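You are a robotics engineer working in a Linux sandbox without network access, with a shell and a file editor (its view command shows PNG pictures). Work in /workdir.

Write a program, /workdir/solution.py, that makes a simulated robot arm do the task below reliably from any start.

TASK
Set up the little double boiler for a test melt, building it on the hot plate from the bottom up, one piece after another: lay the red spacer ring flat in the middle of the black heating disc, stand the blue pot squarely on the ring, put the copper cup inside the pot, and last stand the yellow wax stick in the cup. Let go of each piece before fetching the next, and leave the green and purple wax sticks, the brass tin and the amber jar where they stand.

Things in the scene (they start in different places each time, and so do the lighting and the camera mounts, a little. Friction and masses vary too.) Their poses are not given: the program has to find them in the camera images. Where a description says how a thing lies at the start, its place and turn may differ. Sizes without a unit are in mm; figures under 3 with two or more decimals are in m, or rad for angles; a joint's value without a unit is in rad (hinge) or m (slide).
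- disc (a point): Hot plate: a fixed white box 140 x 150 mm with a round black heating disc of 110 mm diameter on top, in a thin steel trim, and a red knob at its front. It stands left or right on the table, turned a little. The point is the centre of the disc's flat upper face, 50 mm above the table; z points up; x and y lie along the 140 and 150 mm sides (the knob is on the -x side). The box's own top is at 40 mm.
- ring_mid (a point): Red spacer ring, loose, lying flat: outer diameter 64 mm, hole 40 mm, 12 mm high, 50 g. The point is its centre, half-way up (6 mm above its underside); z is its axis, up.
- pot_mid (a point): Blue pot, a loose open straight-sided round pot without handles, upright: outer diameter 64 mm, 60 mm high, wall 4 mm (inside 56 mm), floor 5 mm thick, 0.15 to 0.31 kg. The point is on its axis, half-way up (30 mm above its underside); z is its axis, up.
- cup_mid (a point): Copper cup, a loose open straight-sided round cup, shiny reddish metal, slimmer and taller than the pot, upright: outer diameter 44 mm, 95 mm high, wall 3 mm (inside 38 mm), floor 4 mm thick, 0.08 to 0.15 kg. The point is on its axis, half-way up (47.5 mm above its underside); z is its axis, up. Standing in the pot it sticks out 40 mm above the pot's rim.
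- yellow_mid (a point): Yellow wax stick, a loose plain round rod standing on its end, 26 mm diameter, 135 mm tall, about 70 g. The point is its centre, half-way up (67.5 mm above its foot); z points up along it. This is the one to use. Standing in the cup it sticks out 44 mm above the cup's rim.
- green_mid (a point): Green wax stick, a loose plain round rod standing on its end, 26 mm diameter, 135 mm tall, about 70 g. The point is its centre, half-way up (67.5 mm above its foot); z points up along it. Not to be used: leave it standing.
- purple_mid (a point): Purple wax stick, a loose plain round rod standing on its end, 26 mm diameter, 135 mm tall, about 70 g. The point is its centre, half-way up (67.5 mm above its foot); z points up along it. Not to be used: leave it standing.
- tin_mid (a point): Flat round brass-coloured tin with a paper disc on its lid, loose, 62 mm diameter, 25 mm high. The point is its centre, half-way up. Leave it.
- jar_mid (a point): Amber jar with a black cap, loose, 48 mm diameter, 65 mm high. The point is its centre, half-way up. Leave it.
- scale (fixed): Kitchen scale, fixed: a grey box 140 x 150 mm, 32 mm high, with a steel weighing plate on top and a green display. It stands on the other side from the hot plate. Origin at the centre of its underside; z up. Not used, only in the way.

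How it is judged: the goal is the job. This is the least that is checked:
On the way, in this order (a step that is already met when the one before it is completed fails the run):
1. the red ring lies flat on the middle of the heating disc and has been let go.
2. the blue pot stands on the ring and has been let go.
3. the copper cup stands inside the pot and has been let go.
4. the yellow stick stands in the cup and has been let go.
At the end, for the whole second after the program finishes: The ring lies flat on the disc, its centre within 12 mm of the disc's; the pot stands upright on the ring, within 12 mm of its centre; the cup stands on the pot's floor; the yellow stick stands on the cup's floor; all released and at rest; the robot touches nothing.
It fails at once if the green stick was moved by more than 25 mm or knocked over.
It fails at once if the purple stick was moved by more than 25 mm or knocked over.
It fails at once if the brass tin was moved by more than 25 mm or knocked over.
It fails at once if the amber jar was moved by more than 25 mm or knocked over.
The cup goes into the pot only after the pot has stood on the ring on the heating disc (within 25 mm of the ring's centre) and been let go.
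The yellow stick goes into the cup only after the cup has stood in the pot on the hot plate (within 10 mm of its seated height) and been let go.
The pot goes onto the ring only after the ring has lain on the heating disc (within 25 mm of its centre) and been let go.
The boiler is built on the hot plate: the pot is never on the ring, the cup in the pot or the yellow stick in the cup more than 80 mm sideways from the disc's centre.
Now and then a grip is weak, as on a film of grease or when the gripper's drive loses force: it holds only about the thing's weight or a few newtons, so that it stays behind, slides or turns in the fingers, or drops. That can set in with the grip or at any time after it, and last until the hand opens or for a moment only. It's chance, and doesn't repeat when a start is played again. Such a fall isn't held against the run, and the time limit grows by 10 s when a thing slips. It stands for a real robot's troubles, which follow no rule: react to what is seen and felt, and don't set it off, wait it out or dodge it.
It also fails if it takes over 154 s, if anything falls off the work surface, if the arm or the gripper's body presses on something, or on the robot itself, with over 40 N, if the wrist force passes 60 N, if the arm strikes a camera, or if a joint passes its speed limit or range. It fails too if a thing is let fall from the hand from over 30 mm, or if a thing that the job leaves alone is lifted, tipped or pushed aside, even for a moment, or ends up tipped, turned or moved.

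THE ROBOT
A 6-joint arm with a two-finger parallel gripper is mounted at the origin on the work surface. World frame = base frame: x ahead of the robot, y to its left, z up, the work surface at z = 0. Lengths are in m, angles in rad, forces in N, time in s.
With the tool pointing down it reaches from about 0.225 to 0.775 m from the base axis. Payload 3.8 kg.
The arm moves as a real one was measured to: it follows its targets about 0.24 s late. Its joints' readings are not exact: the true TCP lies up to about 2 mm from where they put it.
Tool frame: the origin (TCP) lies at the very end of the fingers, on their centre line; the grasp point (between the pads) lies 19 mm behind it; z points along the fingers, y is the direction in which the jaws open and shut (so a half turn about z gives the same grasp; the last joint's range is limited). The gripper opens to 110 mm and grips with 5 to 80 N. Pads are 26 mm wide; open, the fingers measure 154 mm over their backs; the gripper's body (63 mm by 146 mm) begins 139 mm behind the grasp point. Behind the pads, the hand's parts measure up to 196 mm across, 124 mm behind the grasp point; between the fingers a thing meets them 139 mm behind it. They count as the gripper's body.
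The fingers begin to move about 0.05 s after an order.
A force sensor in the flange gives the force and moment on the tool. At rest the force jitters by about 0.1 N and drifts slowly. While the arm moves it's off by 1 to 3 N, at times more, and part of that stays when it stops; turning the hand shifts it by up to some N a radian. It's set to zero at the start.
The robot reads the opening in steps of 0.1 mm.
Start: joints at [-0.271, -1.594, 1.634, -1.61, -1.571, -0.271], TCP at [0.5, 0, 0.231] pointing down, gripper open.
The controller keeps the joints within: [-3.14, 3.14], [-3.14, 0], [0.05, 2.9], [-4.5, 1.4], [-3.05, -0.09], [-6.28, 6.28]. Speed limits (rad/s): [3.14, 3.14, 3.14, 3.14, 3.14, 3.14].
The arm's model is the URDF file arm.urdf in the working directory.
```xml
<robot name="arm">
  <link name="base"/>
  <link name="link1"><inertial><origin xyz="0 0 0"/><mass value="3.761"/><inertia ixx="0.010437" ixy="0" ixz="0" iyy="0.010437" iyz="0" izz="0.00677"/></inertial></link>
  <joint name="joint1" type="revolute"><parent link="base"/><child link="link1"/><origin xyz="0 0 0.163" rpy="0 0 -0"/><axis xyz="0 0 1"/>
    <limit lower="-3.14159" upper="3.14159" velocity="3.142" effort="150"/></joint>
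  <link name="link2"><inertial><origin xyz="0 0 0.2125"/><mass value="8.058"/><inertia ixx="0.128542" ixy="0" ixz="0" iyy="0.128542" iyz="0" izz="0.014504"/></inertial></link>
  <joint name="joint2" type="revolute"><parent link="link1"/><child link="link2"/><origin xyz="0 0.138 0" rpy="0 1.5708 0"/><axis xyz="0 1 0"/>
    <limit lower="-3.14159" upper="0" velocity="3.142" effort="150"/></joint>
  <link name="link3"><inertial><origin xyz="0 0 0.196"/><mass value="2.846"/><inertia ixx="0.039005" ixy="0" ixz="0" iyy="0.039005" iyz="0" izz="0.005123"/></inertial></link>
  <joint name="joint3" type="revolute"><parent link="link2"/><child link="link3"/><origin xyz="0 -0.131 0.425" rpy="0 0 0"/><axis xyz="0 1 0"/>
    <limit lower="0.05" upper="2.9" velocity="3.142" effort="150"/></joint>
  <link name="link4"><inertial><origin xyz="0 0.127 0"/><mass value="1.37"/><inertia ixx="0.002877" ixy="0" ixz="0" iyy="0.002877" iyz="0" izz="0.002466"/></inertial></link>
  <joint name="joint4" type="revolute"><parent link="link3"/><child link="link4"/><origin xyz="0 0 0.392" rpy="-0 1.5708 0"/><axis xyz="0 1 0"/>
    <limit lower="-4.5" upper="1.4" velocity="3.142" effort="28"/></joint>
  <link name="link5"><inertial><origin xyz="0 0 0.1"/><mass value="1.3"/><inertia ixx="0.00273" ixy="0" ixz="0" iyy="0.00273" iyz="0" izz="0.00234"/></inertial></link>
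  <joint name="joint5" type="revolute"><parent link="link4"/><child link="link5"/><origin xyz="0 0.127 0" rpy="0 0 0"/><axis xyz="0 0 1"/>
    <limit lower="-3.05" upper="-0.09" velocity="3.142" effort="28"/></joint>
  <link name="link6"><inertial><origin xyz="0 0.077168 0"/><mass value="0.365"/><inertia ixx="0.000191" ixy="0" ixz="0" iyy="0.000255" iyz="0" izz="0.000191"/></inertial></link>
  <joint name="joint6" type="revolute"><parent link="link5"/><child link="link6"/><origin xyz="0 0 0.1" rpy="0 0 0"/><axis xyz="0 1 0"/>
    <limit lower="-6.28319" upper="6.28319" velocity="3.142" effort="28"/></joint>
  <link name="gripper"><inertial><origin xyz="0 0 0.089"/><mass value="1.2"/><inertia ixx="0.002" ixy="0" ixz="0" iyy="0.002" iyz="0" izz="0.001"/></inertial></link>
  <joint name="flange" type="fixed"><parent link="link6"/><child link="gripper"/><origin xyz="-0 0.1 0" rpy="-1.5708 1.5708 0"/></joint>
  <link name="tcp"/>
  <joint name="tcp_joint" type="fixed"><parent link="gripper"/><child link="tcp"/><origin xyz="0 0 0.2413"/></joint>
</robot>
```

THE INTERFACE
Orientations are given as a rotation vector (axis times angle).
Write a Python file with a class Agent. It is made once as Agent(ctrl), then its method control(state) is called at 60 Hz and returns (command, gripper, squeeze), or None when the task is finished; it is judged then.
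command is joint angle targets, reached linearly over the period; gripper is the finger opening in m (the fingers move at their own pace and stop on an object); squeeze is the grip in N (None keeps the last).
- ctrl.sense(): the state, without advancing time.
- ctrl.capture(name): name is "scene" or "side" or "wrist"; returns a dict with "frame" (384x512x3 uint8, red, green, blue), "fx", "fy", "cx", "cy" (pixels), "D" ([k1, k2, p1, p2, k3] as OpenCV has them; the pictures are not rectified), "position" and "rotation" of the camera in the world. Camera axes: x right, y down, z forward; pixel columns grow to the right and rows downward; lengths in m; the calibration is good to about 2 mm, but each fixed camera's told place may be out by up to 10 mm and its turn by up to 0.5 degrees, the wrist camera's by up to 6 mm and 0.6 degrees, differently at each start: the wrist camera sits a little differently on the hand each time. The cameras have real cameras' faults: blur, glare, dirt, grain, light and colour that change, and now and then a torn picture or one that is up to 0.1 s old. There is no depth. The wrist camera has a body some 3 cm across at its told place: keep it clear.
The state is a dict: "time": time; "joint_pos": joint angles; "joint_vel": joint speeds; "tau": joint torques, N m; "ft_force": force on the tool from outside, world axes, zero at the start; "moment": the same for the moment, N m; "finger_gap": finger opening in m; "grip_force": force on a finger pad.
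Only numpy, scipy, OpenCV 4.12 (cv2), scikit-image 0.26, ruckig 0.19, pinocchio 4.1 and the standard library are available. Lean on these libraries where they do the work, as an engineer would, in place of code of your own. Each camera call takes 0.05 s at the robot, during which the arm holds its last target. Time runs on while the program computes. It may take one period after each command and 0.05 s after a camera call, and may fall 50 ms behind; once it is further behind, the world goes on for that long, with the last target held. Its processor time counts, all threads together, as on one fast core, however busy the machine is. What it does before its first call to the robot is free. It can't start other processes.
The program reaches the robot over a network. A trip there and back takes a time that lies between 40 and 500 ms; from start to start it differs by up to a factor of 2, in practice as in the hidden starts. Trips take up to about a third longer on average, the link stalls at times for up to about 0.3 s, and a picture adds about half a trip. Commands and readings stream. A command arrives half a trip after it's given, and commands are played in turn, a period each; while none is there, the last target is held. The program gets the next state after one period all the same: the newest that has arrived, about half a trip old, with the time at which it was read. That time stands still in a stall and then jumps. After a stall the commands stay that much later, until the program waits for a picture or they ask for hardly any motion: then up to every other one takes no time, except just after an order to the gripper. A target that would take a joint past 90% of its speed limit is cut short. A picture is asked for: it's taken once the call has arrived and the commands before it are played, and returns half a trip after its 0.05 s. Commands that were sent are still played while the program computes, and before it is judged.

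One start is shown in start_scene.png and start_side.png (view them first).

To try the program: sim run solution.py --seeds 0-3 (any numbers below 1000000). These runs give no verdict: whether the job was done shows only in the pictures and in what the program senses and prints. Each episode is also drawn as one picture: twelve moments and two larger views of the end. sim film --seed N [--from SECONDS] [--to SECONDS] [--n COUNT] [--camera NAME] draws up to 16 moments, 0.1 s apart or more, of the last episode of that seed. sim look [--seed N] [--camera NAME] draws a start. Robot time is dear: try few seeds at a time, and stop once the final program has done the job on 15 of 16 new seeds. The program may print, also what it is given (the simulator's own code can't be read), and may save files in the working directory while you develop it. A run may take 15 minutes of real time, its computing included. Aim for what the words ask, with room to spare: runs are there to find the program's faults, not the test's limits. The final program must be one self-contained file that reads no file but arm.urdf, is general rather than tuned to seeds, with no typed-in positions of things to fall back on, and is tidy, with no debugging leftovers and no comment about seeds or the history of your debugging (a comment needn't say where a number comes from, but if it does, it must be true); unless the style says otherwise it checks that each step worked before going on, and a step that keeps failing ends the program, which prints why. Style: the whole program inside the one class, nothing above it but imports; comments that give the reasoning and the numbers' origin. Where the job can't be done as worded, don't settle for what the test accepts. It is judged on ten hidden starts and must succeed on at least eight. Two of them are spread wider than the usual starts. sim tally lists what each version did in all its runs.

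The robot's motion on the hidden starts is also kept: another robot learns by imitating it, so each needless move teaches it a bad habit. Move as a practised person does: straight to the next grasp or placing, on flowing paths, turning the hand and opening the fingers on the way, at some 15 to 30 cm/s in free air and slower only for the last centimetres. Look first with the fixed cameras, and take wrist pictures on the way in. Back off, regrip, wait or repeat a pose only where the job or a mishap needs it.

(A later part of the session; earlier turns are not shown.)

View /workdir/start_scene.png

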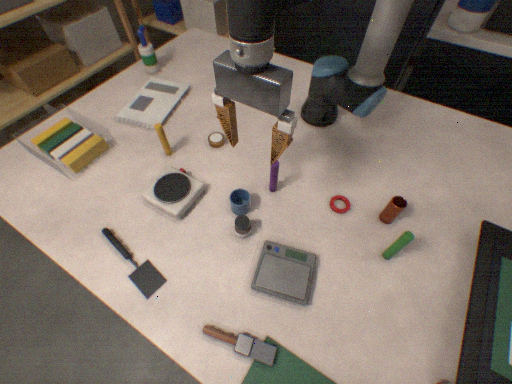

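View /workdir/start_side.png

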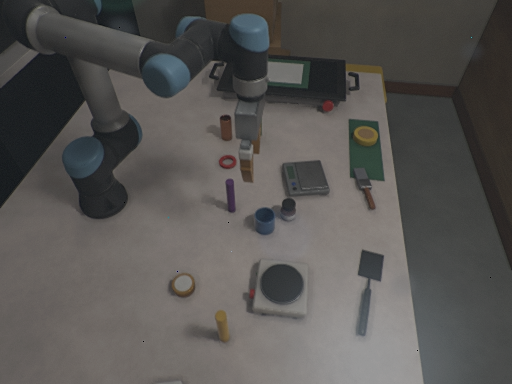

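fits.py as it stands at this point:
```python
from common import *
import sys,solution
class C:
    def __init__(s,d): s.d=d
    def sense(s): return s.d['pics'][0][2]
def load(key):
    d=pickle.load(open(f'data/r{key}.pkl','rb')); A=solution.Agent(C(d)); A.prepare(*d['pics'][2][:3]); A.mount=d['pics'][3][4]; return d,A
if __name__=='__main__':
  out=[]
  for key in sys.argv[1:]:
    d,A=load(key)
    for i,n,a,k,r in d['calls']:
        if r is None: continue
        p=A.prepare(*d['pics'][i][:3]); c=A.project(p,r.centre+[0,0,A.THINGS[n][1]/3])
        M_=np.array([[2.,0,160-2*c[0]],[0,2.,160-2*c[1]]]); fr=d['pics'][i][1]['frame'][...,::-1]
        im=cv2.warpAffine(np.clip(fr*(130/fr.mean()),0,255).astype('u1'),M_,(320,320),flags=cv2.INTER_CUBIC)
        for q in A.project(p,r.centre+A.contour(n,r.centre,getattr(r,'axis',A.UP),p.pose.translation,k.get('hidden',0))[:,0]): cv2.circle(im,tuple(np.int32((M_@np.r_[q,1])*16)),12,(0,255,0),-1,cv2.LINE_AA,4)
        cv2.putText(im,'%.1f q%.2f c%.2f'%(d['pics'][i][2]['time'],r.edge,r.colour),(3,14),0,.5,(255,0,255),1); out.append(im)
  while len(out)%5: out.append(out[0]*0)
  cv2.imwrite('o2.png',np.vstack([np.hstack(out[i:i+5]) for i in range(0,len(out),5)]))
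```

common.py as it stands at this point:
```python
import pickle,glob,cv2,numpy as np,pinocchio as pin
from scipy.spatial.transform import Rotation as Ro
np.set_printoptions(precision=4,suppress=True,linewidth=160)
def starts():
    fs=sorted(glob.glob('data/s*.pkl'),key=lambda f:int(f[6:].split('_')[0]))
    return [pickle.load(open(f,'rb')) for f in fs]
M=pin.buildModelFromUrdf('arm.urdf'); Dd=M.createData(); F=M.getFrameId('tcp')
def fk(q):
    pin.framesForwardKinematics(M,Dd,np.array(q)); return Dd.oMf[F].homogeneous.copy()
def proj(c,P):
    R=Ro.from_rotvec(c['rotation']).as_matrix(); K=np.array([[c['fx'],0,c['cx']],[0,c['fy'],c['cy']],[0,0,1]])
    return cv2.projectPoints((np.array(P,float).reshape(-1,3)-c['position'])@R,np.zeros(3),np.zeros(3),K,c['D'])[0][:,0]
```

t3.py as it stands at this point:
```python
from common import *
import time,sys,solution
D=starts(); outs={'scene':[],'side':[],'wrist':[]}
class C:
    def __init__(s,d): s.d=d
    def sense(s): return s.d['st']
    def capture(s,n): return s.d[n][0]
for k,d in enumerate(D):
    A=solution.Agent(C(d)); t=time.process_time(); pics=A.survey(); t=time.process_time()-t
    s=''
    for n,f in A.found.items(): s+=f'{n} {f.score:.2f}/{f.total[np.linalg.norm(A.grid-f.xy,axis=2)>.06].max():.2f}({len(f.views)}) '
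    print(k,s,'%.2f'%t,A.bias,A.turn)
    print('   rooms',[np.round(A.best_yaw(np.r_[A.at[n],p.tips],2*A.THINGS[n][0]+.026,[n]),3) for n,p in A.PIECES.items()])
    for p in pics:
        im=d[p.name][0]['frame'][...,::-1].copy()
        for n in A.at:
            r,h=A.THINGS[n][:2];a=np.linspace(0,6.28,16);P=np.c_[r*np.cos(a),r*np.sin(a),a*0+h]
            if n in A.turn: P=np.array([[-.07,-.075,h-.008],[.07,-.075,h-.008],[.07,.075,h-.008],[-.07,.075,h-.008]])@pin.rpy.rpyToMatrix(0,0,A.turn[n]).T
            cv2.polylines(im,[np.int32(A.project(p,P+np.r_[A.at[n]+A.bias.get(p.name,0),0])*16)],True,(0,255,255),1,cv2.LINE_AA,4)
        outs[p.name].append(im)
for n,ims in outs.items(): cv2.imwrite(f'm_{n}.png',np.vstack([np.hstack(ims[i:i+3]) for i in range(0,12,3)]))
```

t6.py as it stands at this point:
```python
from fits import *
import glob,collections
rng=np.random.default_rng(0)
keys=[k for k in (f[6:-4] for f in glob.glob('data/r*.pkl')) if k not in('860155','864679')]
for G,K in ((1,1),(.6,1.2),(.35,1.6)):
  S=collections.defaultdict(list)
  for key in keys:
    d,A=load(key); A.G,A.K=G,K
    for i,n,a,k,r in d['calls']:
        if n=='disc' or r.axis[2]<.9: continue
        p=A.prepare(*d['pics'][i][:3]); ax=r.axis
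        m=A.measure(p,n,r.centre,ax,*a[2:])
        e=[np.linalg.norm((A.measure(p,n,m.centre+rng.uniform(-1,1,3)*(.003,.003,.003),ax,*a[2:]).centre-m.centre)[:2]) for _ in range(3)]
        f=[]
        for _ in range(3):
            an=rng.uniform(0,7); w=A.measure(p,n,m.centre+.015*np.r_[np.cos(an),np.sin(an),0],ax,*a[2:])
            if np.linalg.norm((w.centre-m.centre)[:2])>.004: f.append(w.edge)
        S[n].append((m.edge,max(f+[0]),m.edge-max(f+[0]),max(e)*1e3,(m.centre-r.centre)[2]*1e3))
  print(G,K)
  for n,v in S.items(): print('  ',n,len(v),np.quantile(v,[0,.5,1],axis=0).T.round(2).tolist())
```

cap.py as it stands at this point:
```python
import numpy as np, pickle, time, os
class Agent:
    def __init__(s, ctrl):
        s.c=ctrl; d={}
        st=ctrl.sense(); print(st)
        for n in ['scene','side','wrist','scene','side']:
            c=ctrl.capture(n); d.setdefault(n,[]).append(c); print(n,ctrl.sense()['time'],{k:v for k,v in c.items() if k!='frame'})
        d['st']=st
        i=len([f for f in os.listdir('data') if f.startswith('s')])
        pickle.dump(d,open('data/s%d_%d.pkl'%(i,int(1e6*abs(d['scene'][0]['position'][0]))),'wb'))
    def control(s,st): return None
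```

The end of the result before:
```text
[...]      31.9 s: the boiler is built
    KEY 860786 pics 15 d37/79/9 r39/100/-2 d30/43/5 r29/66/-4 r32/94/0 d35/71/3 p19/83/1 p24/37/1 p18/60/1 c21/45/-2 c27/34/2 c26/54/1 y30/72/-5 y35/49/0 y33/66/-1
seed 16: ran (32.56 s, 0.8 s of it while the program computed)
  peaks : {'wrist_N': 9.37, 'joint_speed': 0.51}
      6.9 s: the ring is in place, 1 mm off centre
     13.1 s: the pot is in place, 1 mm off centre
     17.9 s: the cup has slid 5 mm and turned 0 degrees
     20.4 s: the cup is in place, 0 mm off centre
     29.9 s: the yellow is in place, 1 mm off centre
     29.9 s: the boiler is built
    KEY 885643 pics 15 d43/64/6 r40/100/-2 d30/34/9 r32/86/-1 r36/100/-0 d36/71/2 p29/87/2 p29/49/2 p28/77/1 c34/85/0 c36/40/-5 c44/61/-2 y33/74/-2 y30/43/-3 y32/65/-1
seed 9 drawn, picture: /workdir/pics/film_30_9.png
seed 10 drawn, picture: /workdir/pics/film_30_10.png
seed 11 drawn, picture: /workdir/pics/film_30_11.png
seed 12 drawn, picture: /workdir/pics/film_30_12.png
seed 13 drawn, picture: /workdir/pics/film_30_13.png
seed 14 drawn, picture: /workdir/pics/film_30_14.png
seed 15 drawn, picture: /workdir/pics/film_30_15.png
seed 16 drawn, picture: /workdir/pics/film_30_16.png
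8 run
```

```bash
cd /workdir; cat > ends.py <<'E'
from fits import *
out=[]
for key in sys.argv[1:]:
    d,A=load(key); P=[A.prepare(*p[:3]) for p in d['pics'][-3:]]; at=d['pics'][-1][3]; row=[]
    for p,raw,z,k in zip(P[1:],d['pics'][-2:],(.12,.13),(2.6,1.5)):
        c=A.project(p,np.r_[at['disc'][:2],z]); fr=raw[1]['frame'][...,::-1]
        row.append(cv2.warpAffine(np.clip(fr*(120/fr.mean()),0,255).astype('u1'),np.array([[k,0,110-k*c[0]],[0,k,120-k*c[1]]]),(220,240),flags=cv2.INTER_CUBIC))
    a,b=[cv2.resize(x[1]['frame'][...,::-1],(320,240),interpolation=cv2.INTER_AREA) for x in (d['pics'][1],d['pics'][-2])]
    row.append(cv2.addWeighted(a,.5*110/a.mean(),b,.5*110/b.mean(),0)); out.append(np.hstack(row))
    # independent check: have the things to leave alone moved?
    Q=[A.prepare(*p[:3]) for p in d['pics'][:2]]; s=''
    for n in ('green','purple','tin','jar'):
        spot=np.linalg.norm(A.grid-at[n][:2],axis=2)<.04; f0,f1=[A.search(pp,n,spot,at[n][2]) for pp in (Q,P[:2])]
        e=[np.linalg.norm(f0.views[c][0]-f1.views[c][0])*1e3 for c in f0.views if c in f1.views]; s+=' %s %s'%(n,'%.1f'%min(e) if e else '?')
    print(key,s)
if len(out)%2: out.append(out[0]*0)
cv2.imwrite('o.png',np.vstack([np.hstack(out[i:i+2]) for i in range(0,len(out),2)]))
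E
python ends.py 865253 863259 854163 865931 882406 877780 860786 885643
sed -i "s/\['scene','side','wrist','scene','side'\]/['scene','side','wrist']/; s/; print(n,ctrl.*//; s/; print(st)//" cap.py; sim run cap.py --seeds 100-127 | tail -1
cat > t3.py <<'E'
from common import *
import time,sys,solution
D=starts(); 
for f in sorted(glob.glob('data/r*.pkl')):
    r=pickle.load(open(f,'rb')); d={p[0]:[p[1]] for p in r['pics'][:3]}; d['st']=r['pics'][2][2]
    if all(abs(e['scene'][0]['position'][0]-d['scene'][0]['position'][0])>1e-7 for e in D): D.append(d)
class C:
    def __init__(s,d): s.d=d
    def sense(s): return s.d['st']
    def capture(s,n): return s.d[n][0]
class B(solution.Agent):
    def search(s,pics,name,allowed,z,*a,**k):
        f=super().search(pics,name,allowed,z,*a,**k)
        if name!='scale': s.S[name]=(f.score,super().search(pics,name,allowed&(np.linalg.norm(s.grid-f.centre[:2],axis=2)>.06),z).score)
        return f
    def align(s,*a):
        r=super().align(*a); s.E.append(r[1]); return r
outs=[];W=[]
for k,d in enumerate(D):
    A=B(C(d)); A.S={};A.E=[]; A.survey()
    rooms=[A.best_yaw(A.at[n]+(p.tips-A.THINGS[n][1]/2)*A.UP,2*A.THINGS[n][0]+.026,n)[1] for n,p in A.PIECES.items()]
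    w=sorted((a-b,n,a,b) for n,(a,b) in A.S.items()); W.append(w[0][0])
    print(k,' '.join('%s %.2f/%.2f'%x[1:] for x in w[:3]),'| cal %.2f room %.3f r %.2f'%(A.E[1],min(rooms),max(np.linalg.norm(A.at[n][:2]) for n in A.at)))
    row=[]
    for nm in ('scene','side'):
        p=A.prepare(nm,d[nm][0],d['st']); im=d[nm][0]['frame'][...,::-1]; im=np.clip(im*(110/im.mean()),0,255).astype('u1').copy()
        for n in A.at: cv2.putText(im,n[:2],tuple(A.project(p,A.at[n]+A.bias[nm]).astype(int)),0,.4,(0,255,255),1)
        cv2.putText(im,str(k),(5,20),0,.6,(255,255,255),2); row.append(im[60:330,70:460] if nm=='scene' else im[90:360,100:400])
    outs.append(np.hstack(row))
o=[outs[i] for i in np.argsort(W)[:8]]; print(np.argsort(W)[:8])
cv2.imwrite('o2.png',np.vstack([np.hstack(o[i:i+2]) for i in range(0,8,2)]))
E
python t3.py
```

View /workdir/o.png

View /workdir/o2.png

```text
865253  green 0.7 purple 0.1 tin 0.1 jar 0.2
863259  green 0.8 purple 0.5 tin 0.5 jar 5.0
854163  green 0.1 purple 0.0 tin 0.0 jar 20.3
865931  green 0.1 purple 1.1 tin 0.1 jar 0.0
882406  green 1.1 purple 0.6 tin 0.2 jar 0.5
877780  green 0.7 purple 0.3 tin 1.3 jar 0.1
860786  green 0.1 purple 0.0 tin 0.8 jar 3.8
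885643  green 0.1 purple 2.6 tin 1.2 jar ?
28 run
0 jar 0.61/0.24 green 0.61/0.13 purple 0.67/0.18 | cal 0.38 room 0.026 r 0.69
1 green 0.35/0.18 jar 0.57/0.19 tin 0.52/0.13 | cal 0.32 room 0.025 r 0.64
2 purple 0.32/0.10 disc 0.40/0.13 jar 0.55/0.27 | cal 0.34 room 0.046 r 0.72
3 pot 0.40/0.15 jar 0.51/0.25 purple 0.59/0.15 | cal 0.36 room 0.028 r 0.67
4 jar 0.59/0.25 tin 0.55/0.15 green 0.59/0.12 | cal 0.36 room 0.028 r 0.70
5 jar 0.51/0.28 purple 0.53/0.11 green 0.69/0.25 | cal 0.43 room 0.033 r 0.72
6 tin 0.52/0.16 cup 0.52/0.12 jar 0.68/0.24 | cal 0.31 room 0.033 r 0.68
7 purple 0.33/0.11 tin 0.48/0.15 jar 0.61/0.18 | cal 0.39 room 0.030 r 0.72
8 jar 0.49/0.29 tin 0.39/0.15 pot 0.54/0.13 | cal 0.43 room 0.052 r 0.64
9 jar 0.43/0.26 tin 0.28/0.09 pot 0.61/0.17 | cal 0.35 room 0.033 r 0.65
10 jar 0.44/0.28 green 0.29/0.07 cup 0.53/0.13 | cal 0.32 room 0.033 r 0.67
11 jar 0.39/0.29 ring 0.39/0.10 tin 0.47/0.12 | cal 0.45 room 0.037 r 0.64
12 jar 0.56/0.27 tin 0.51/0.13 cup 0.58/0.13 | cal 0.33 room 0.030 r 0.71
13 jar 0.58/0.30 green 0.51/0.17 purple 0.53/0.15 | cal 0.42 room 0.027 r 0.66
14 tin 0.25/0.12 pot 0.45/0.14 purple 0.58/0.26 | cal 0.41 room 0.025 r 0.67
15 jar 0.54/0.21 disc 0.53/0.18 green 0.59/0.24 | cal 0.42 room 0.037 r 0.68
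16 green 0.62/0.27 jar 0.62/0.22 pot 0.63/0.18 | cal 0.41 room 0.027 r 0.71
17 green 0.57/0.26 jar 0.63/0.27 tin 0.50/0.14 | cal 0.37 room 0.029 r 0.69
18 tin 0.46/0.11 purple 0.56/0.19 green 0.62/0.25 | cal 0.38 room 0.027 r 0.72
19 green 0.40/0.10 jar 0.58/0.26 tin 0.57/0.12 | cal 0.41 room 0.029 r 0.67
20 tin 0.37/0.11 jar 0.52/0.23 disc 0.71/0.24 | cal 0.42 room 0.031 r 0.67
21 jar 0.54/0.20 disc 0.54/0.19 tin 0.61/0.14 | cal 0.38 room 0.048 r 0.65
22 jar 0.42/0.30 tin 0.46/0.15 purple 0.61/0.26 | cal 0.40 room 0.033 r 0.70
23 tin 0.39/0.13 green 0.43/0.14 jar 0.53/0.20 | cal 0.43 room 0.027 r 0.68
24 pot 0.32/0.15 jar 0.40/0.21 green 0.64/0.16 | cal 0.35 room 0.026 r 0.68
25 jar 0.68/0.26 tin 0.58/0.09 yellow 0.68/0.18 | cal 0.42 room 0.027 r 0.66
26 jar 0.60/0.28 tin 0.50/0.11 yellow 0.66/0.22 | cal 0.36 room 0.035 r 0.71
27 tin 0.44/0.13 purple 0.66/0.26 jar 0.65/0.16 | cal 0.42 room 0.026 r 0.66
28 jar 0.55/0.24 tin 0.43/0.12 purple 0.67/0.33 | cal 0.38 room 0.026 r 0.69
29 green 0.47/0.28 tin 0.49/0.14 jar 0.58/0.17 | cal 0.34 room 0.029 r 0.70
30 ring 0.31/0.07 jar 0.46/0.20 green 0.60/0.24 | cal 0.34 room 0.052 r 0.70
31 tin 0.38/0.12 jar 0.49/0.21 green 0.44/0.15 | cal 0.31 room 0.028 r 0.72
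32 jar 0.36/0.22 tin 0.40/0.12 purple 0.69/0.27 | cal 0.41 room 0.027 r 0.67
33 jar 0.46/0.21 tin 0.42/0.12 yellow 0.58/0.20 | cal 0.36 room 0.025 r 0.65
34 tin 0.28/0.10 jar 0.54/0.20 cup 0.48/0.11 | cal 0.31 room 0.031 r 0.70
Traceback (most recent call last):
  File "/workdir/t3.py", line 20, in <module>
    A=B(C(d)); A.S={};A.E=[]; A.survey()
                              ~~~~~~~~^^
  File "/workdir/solution.py", line 712, in survey
    raise self.Stuck(f"cannot see the {needed[0]}")
solution.Agent.Stuck: cannot see the cup
```

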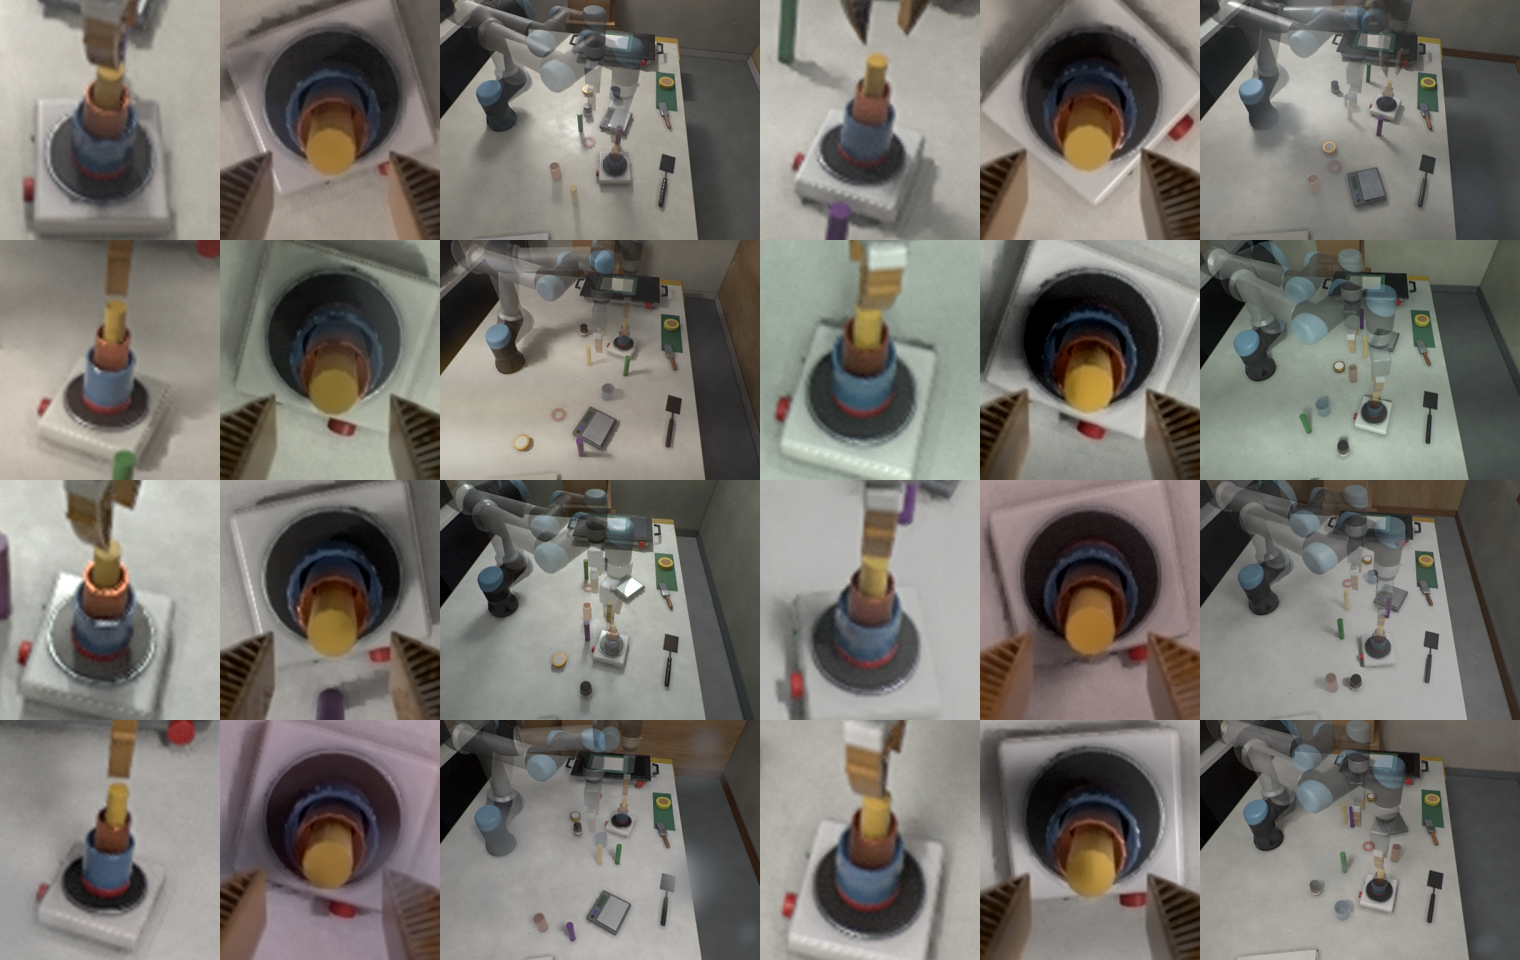

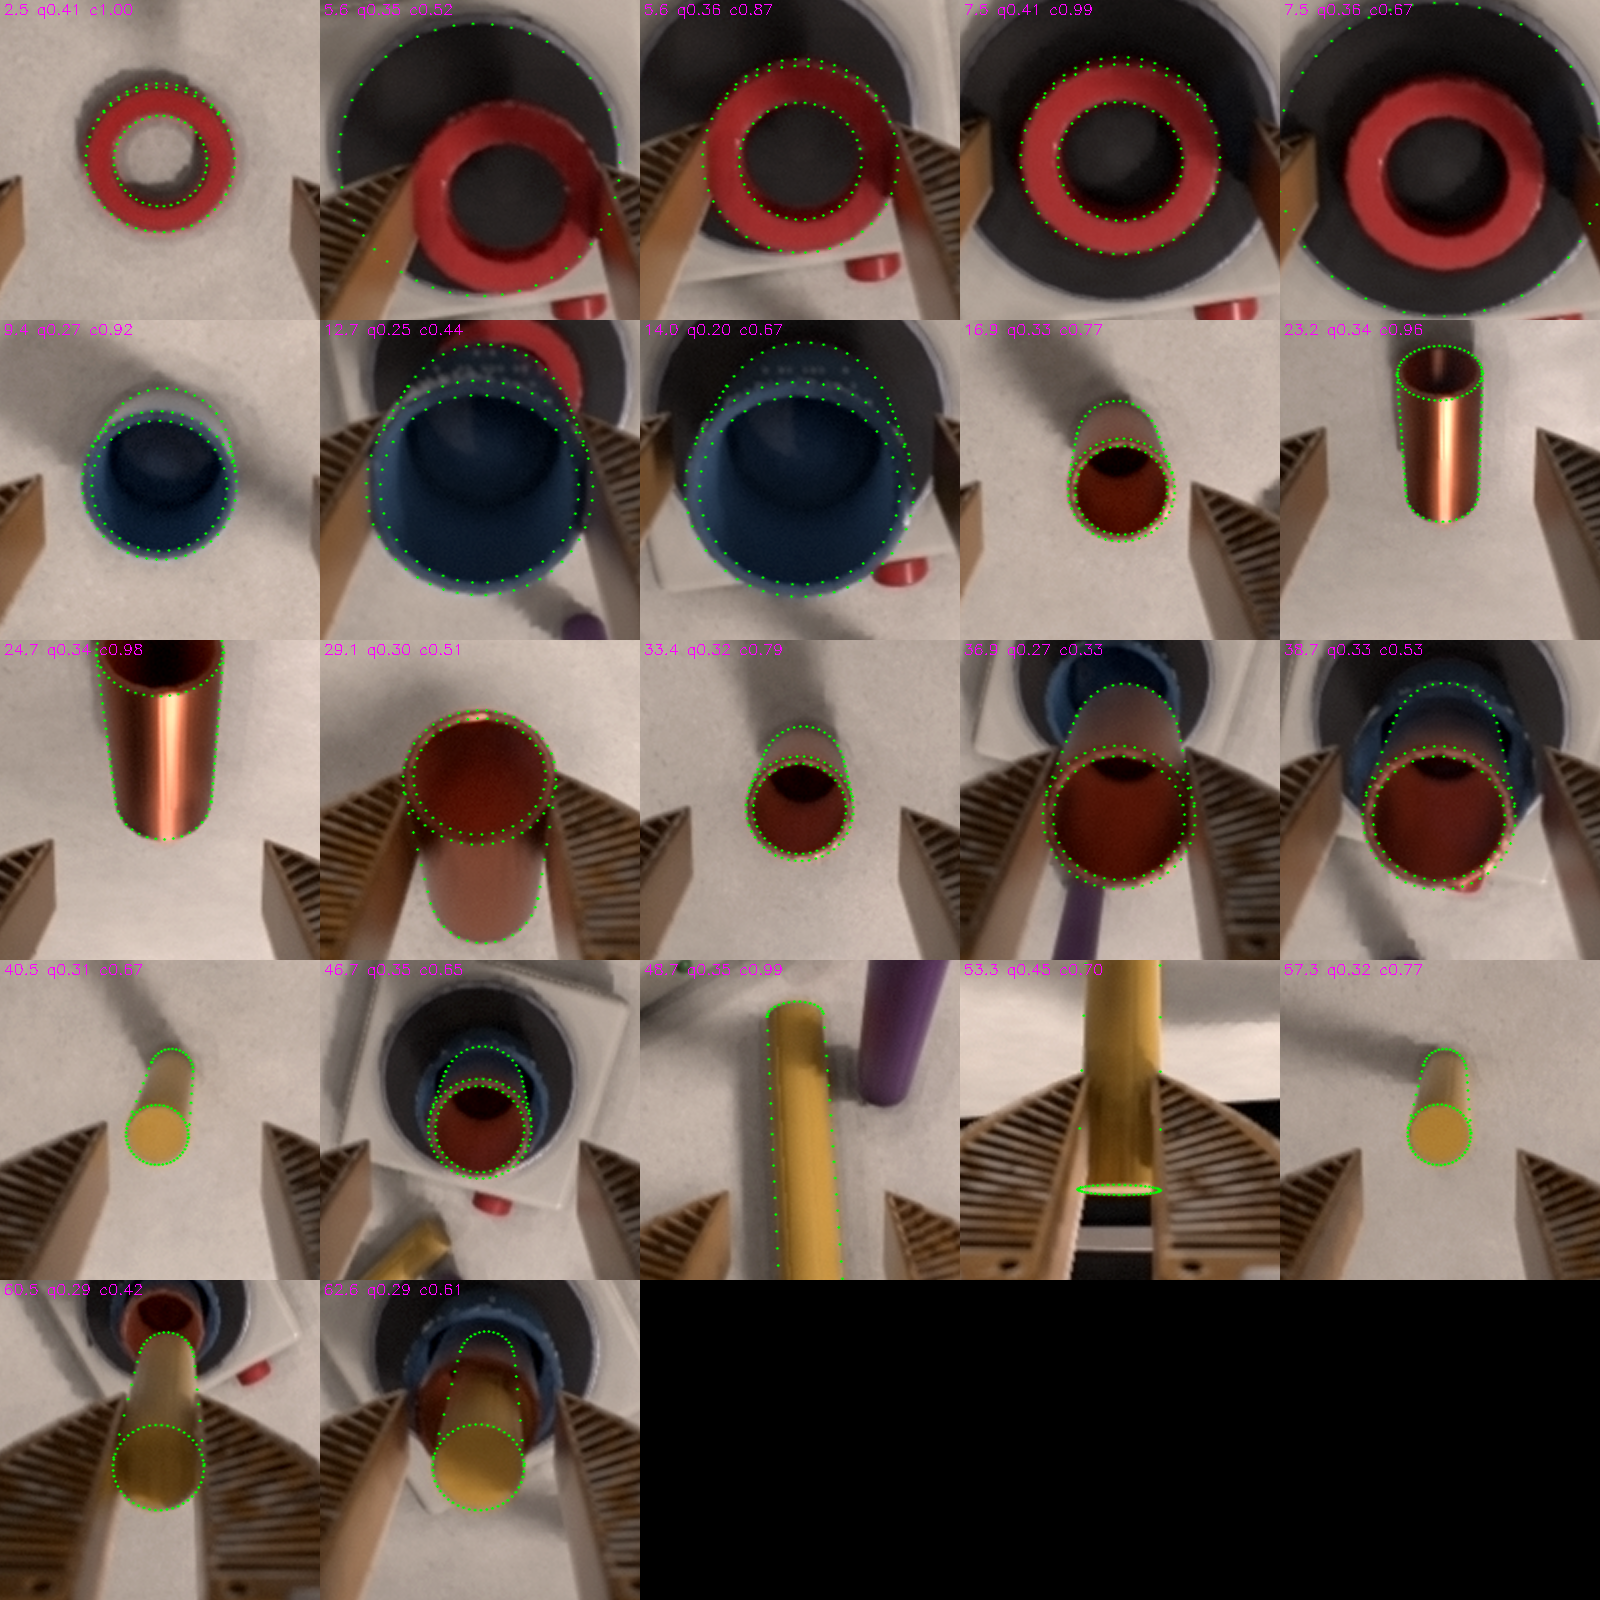

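```bash
cd /workdir; cat > t8.py <<'E'
from fits import *
D=starts(); d=D[35]
class C2:
    def sense(s): return d['st']
    def capture(s,n): return d[n][0]
A=solution.Agent(C2()); P=[A.picture(n) for n in A.bias]
for n in ('ring','cup','yellow'):
    f=A.search(P,n,A.reachable,A.THINGS[n][1]/2); print(n,f)
a=np.hstack([d[n][0]['frame'][...,::-1] for n in A.bias]); b=np.hstack([np.dstack([A.likeness(p,'cup')*255*p.free,p.free*60,p.free*0]) for p in P]).astype('u1')
r=pickle.load(open('data/r854163.pkl','rb')); print(r['pics'][-1][3]['jar'])
c=np.hstack([cv2.resize(r['pics'][i][1]['frame'][y:y+128,x:x+128,::-1],(384,384),interpolation=cv2.INTER_CUBIC) for i,x,y in((0,290,140),(-3,290,140),(1,170,80),(-2,170,80))])
cv2.imwrite('o.png',np.vstack([a,b,c]))
E
python t8.py
```

View /workdir/o.png

```text
ring namespace(score=np.float64(0.7887454796920519), centre=array([ 0.395, -0.26 ,  0.006]), axis=array([0., 0., 1.]), views={'scene': (array([ 0.3895, -0.2577]), np.float64(0.8963534906506538)), 'side': (array([ 0.3974, -0.2613]), np.float64(0.9951319160560766)), 'wrist': (array([ 0.398 , -0.2643]), np.float64(0.33142222960789997))})
cup namespace(score=np.float64(0.1286944249446894), centre=array([ 0.405 , -0.255 ,  0.0475]), axis=array([0., 0., 1.]), views={'wrist': (array([ 0.405 , -0.2561]), np.float64(0.27911259185522796))})
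yellow namespace(score=np.float64(0.601441441744566), centre=array([ 0.51  , -0.4   ,  0.0675]), axis=array([0., 0., 1.]), views={'scene': (array([ 0.5081, -0.4023]), np.float64(0.8909676313400269)), 'side': (array([ 0.5173, -0.4051]), np.float64(0.6956182397902012))})
[0.3512 0.2879 0.0325]
```

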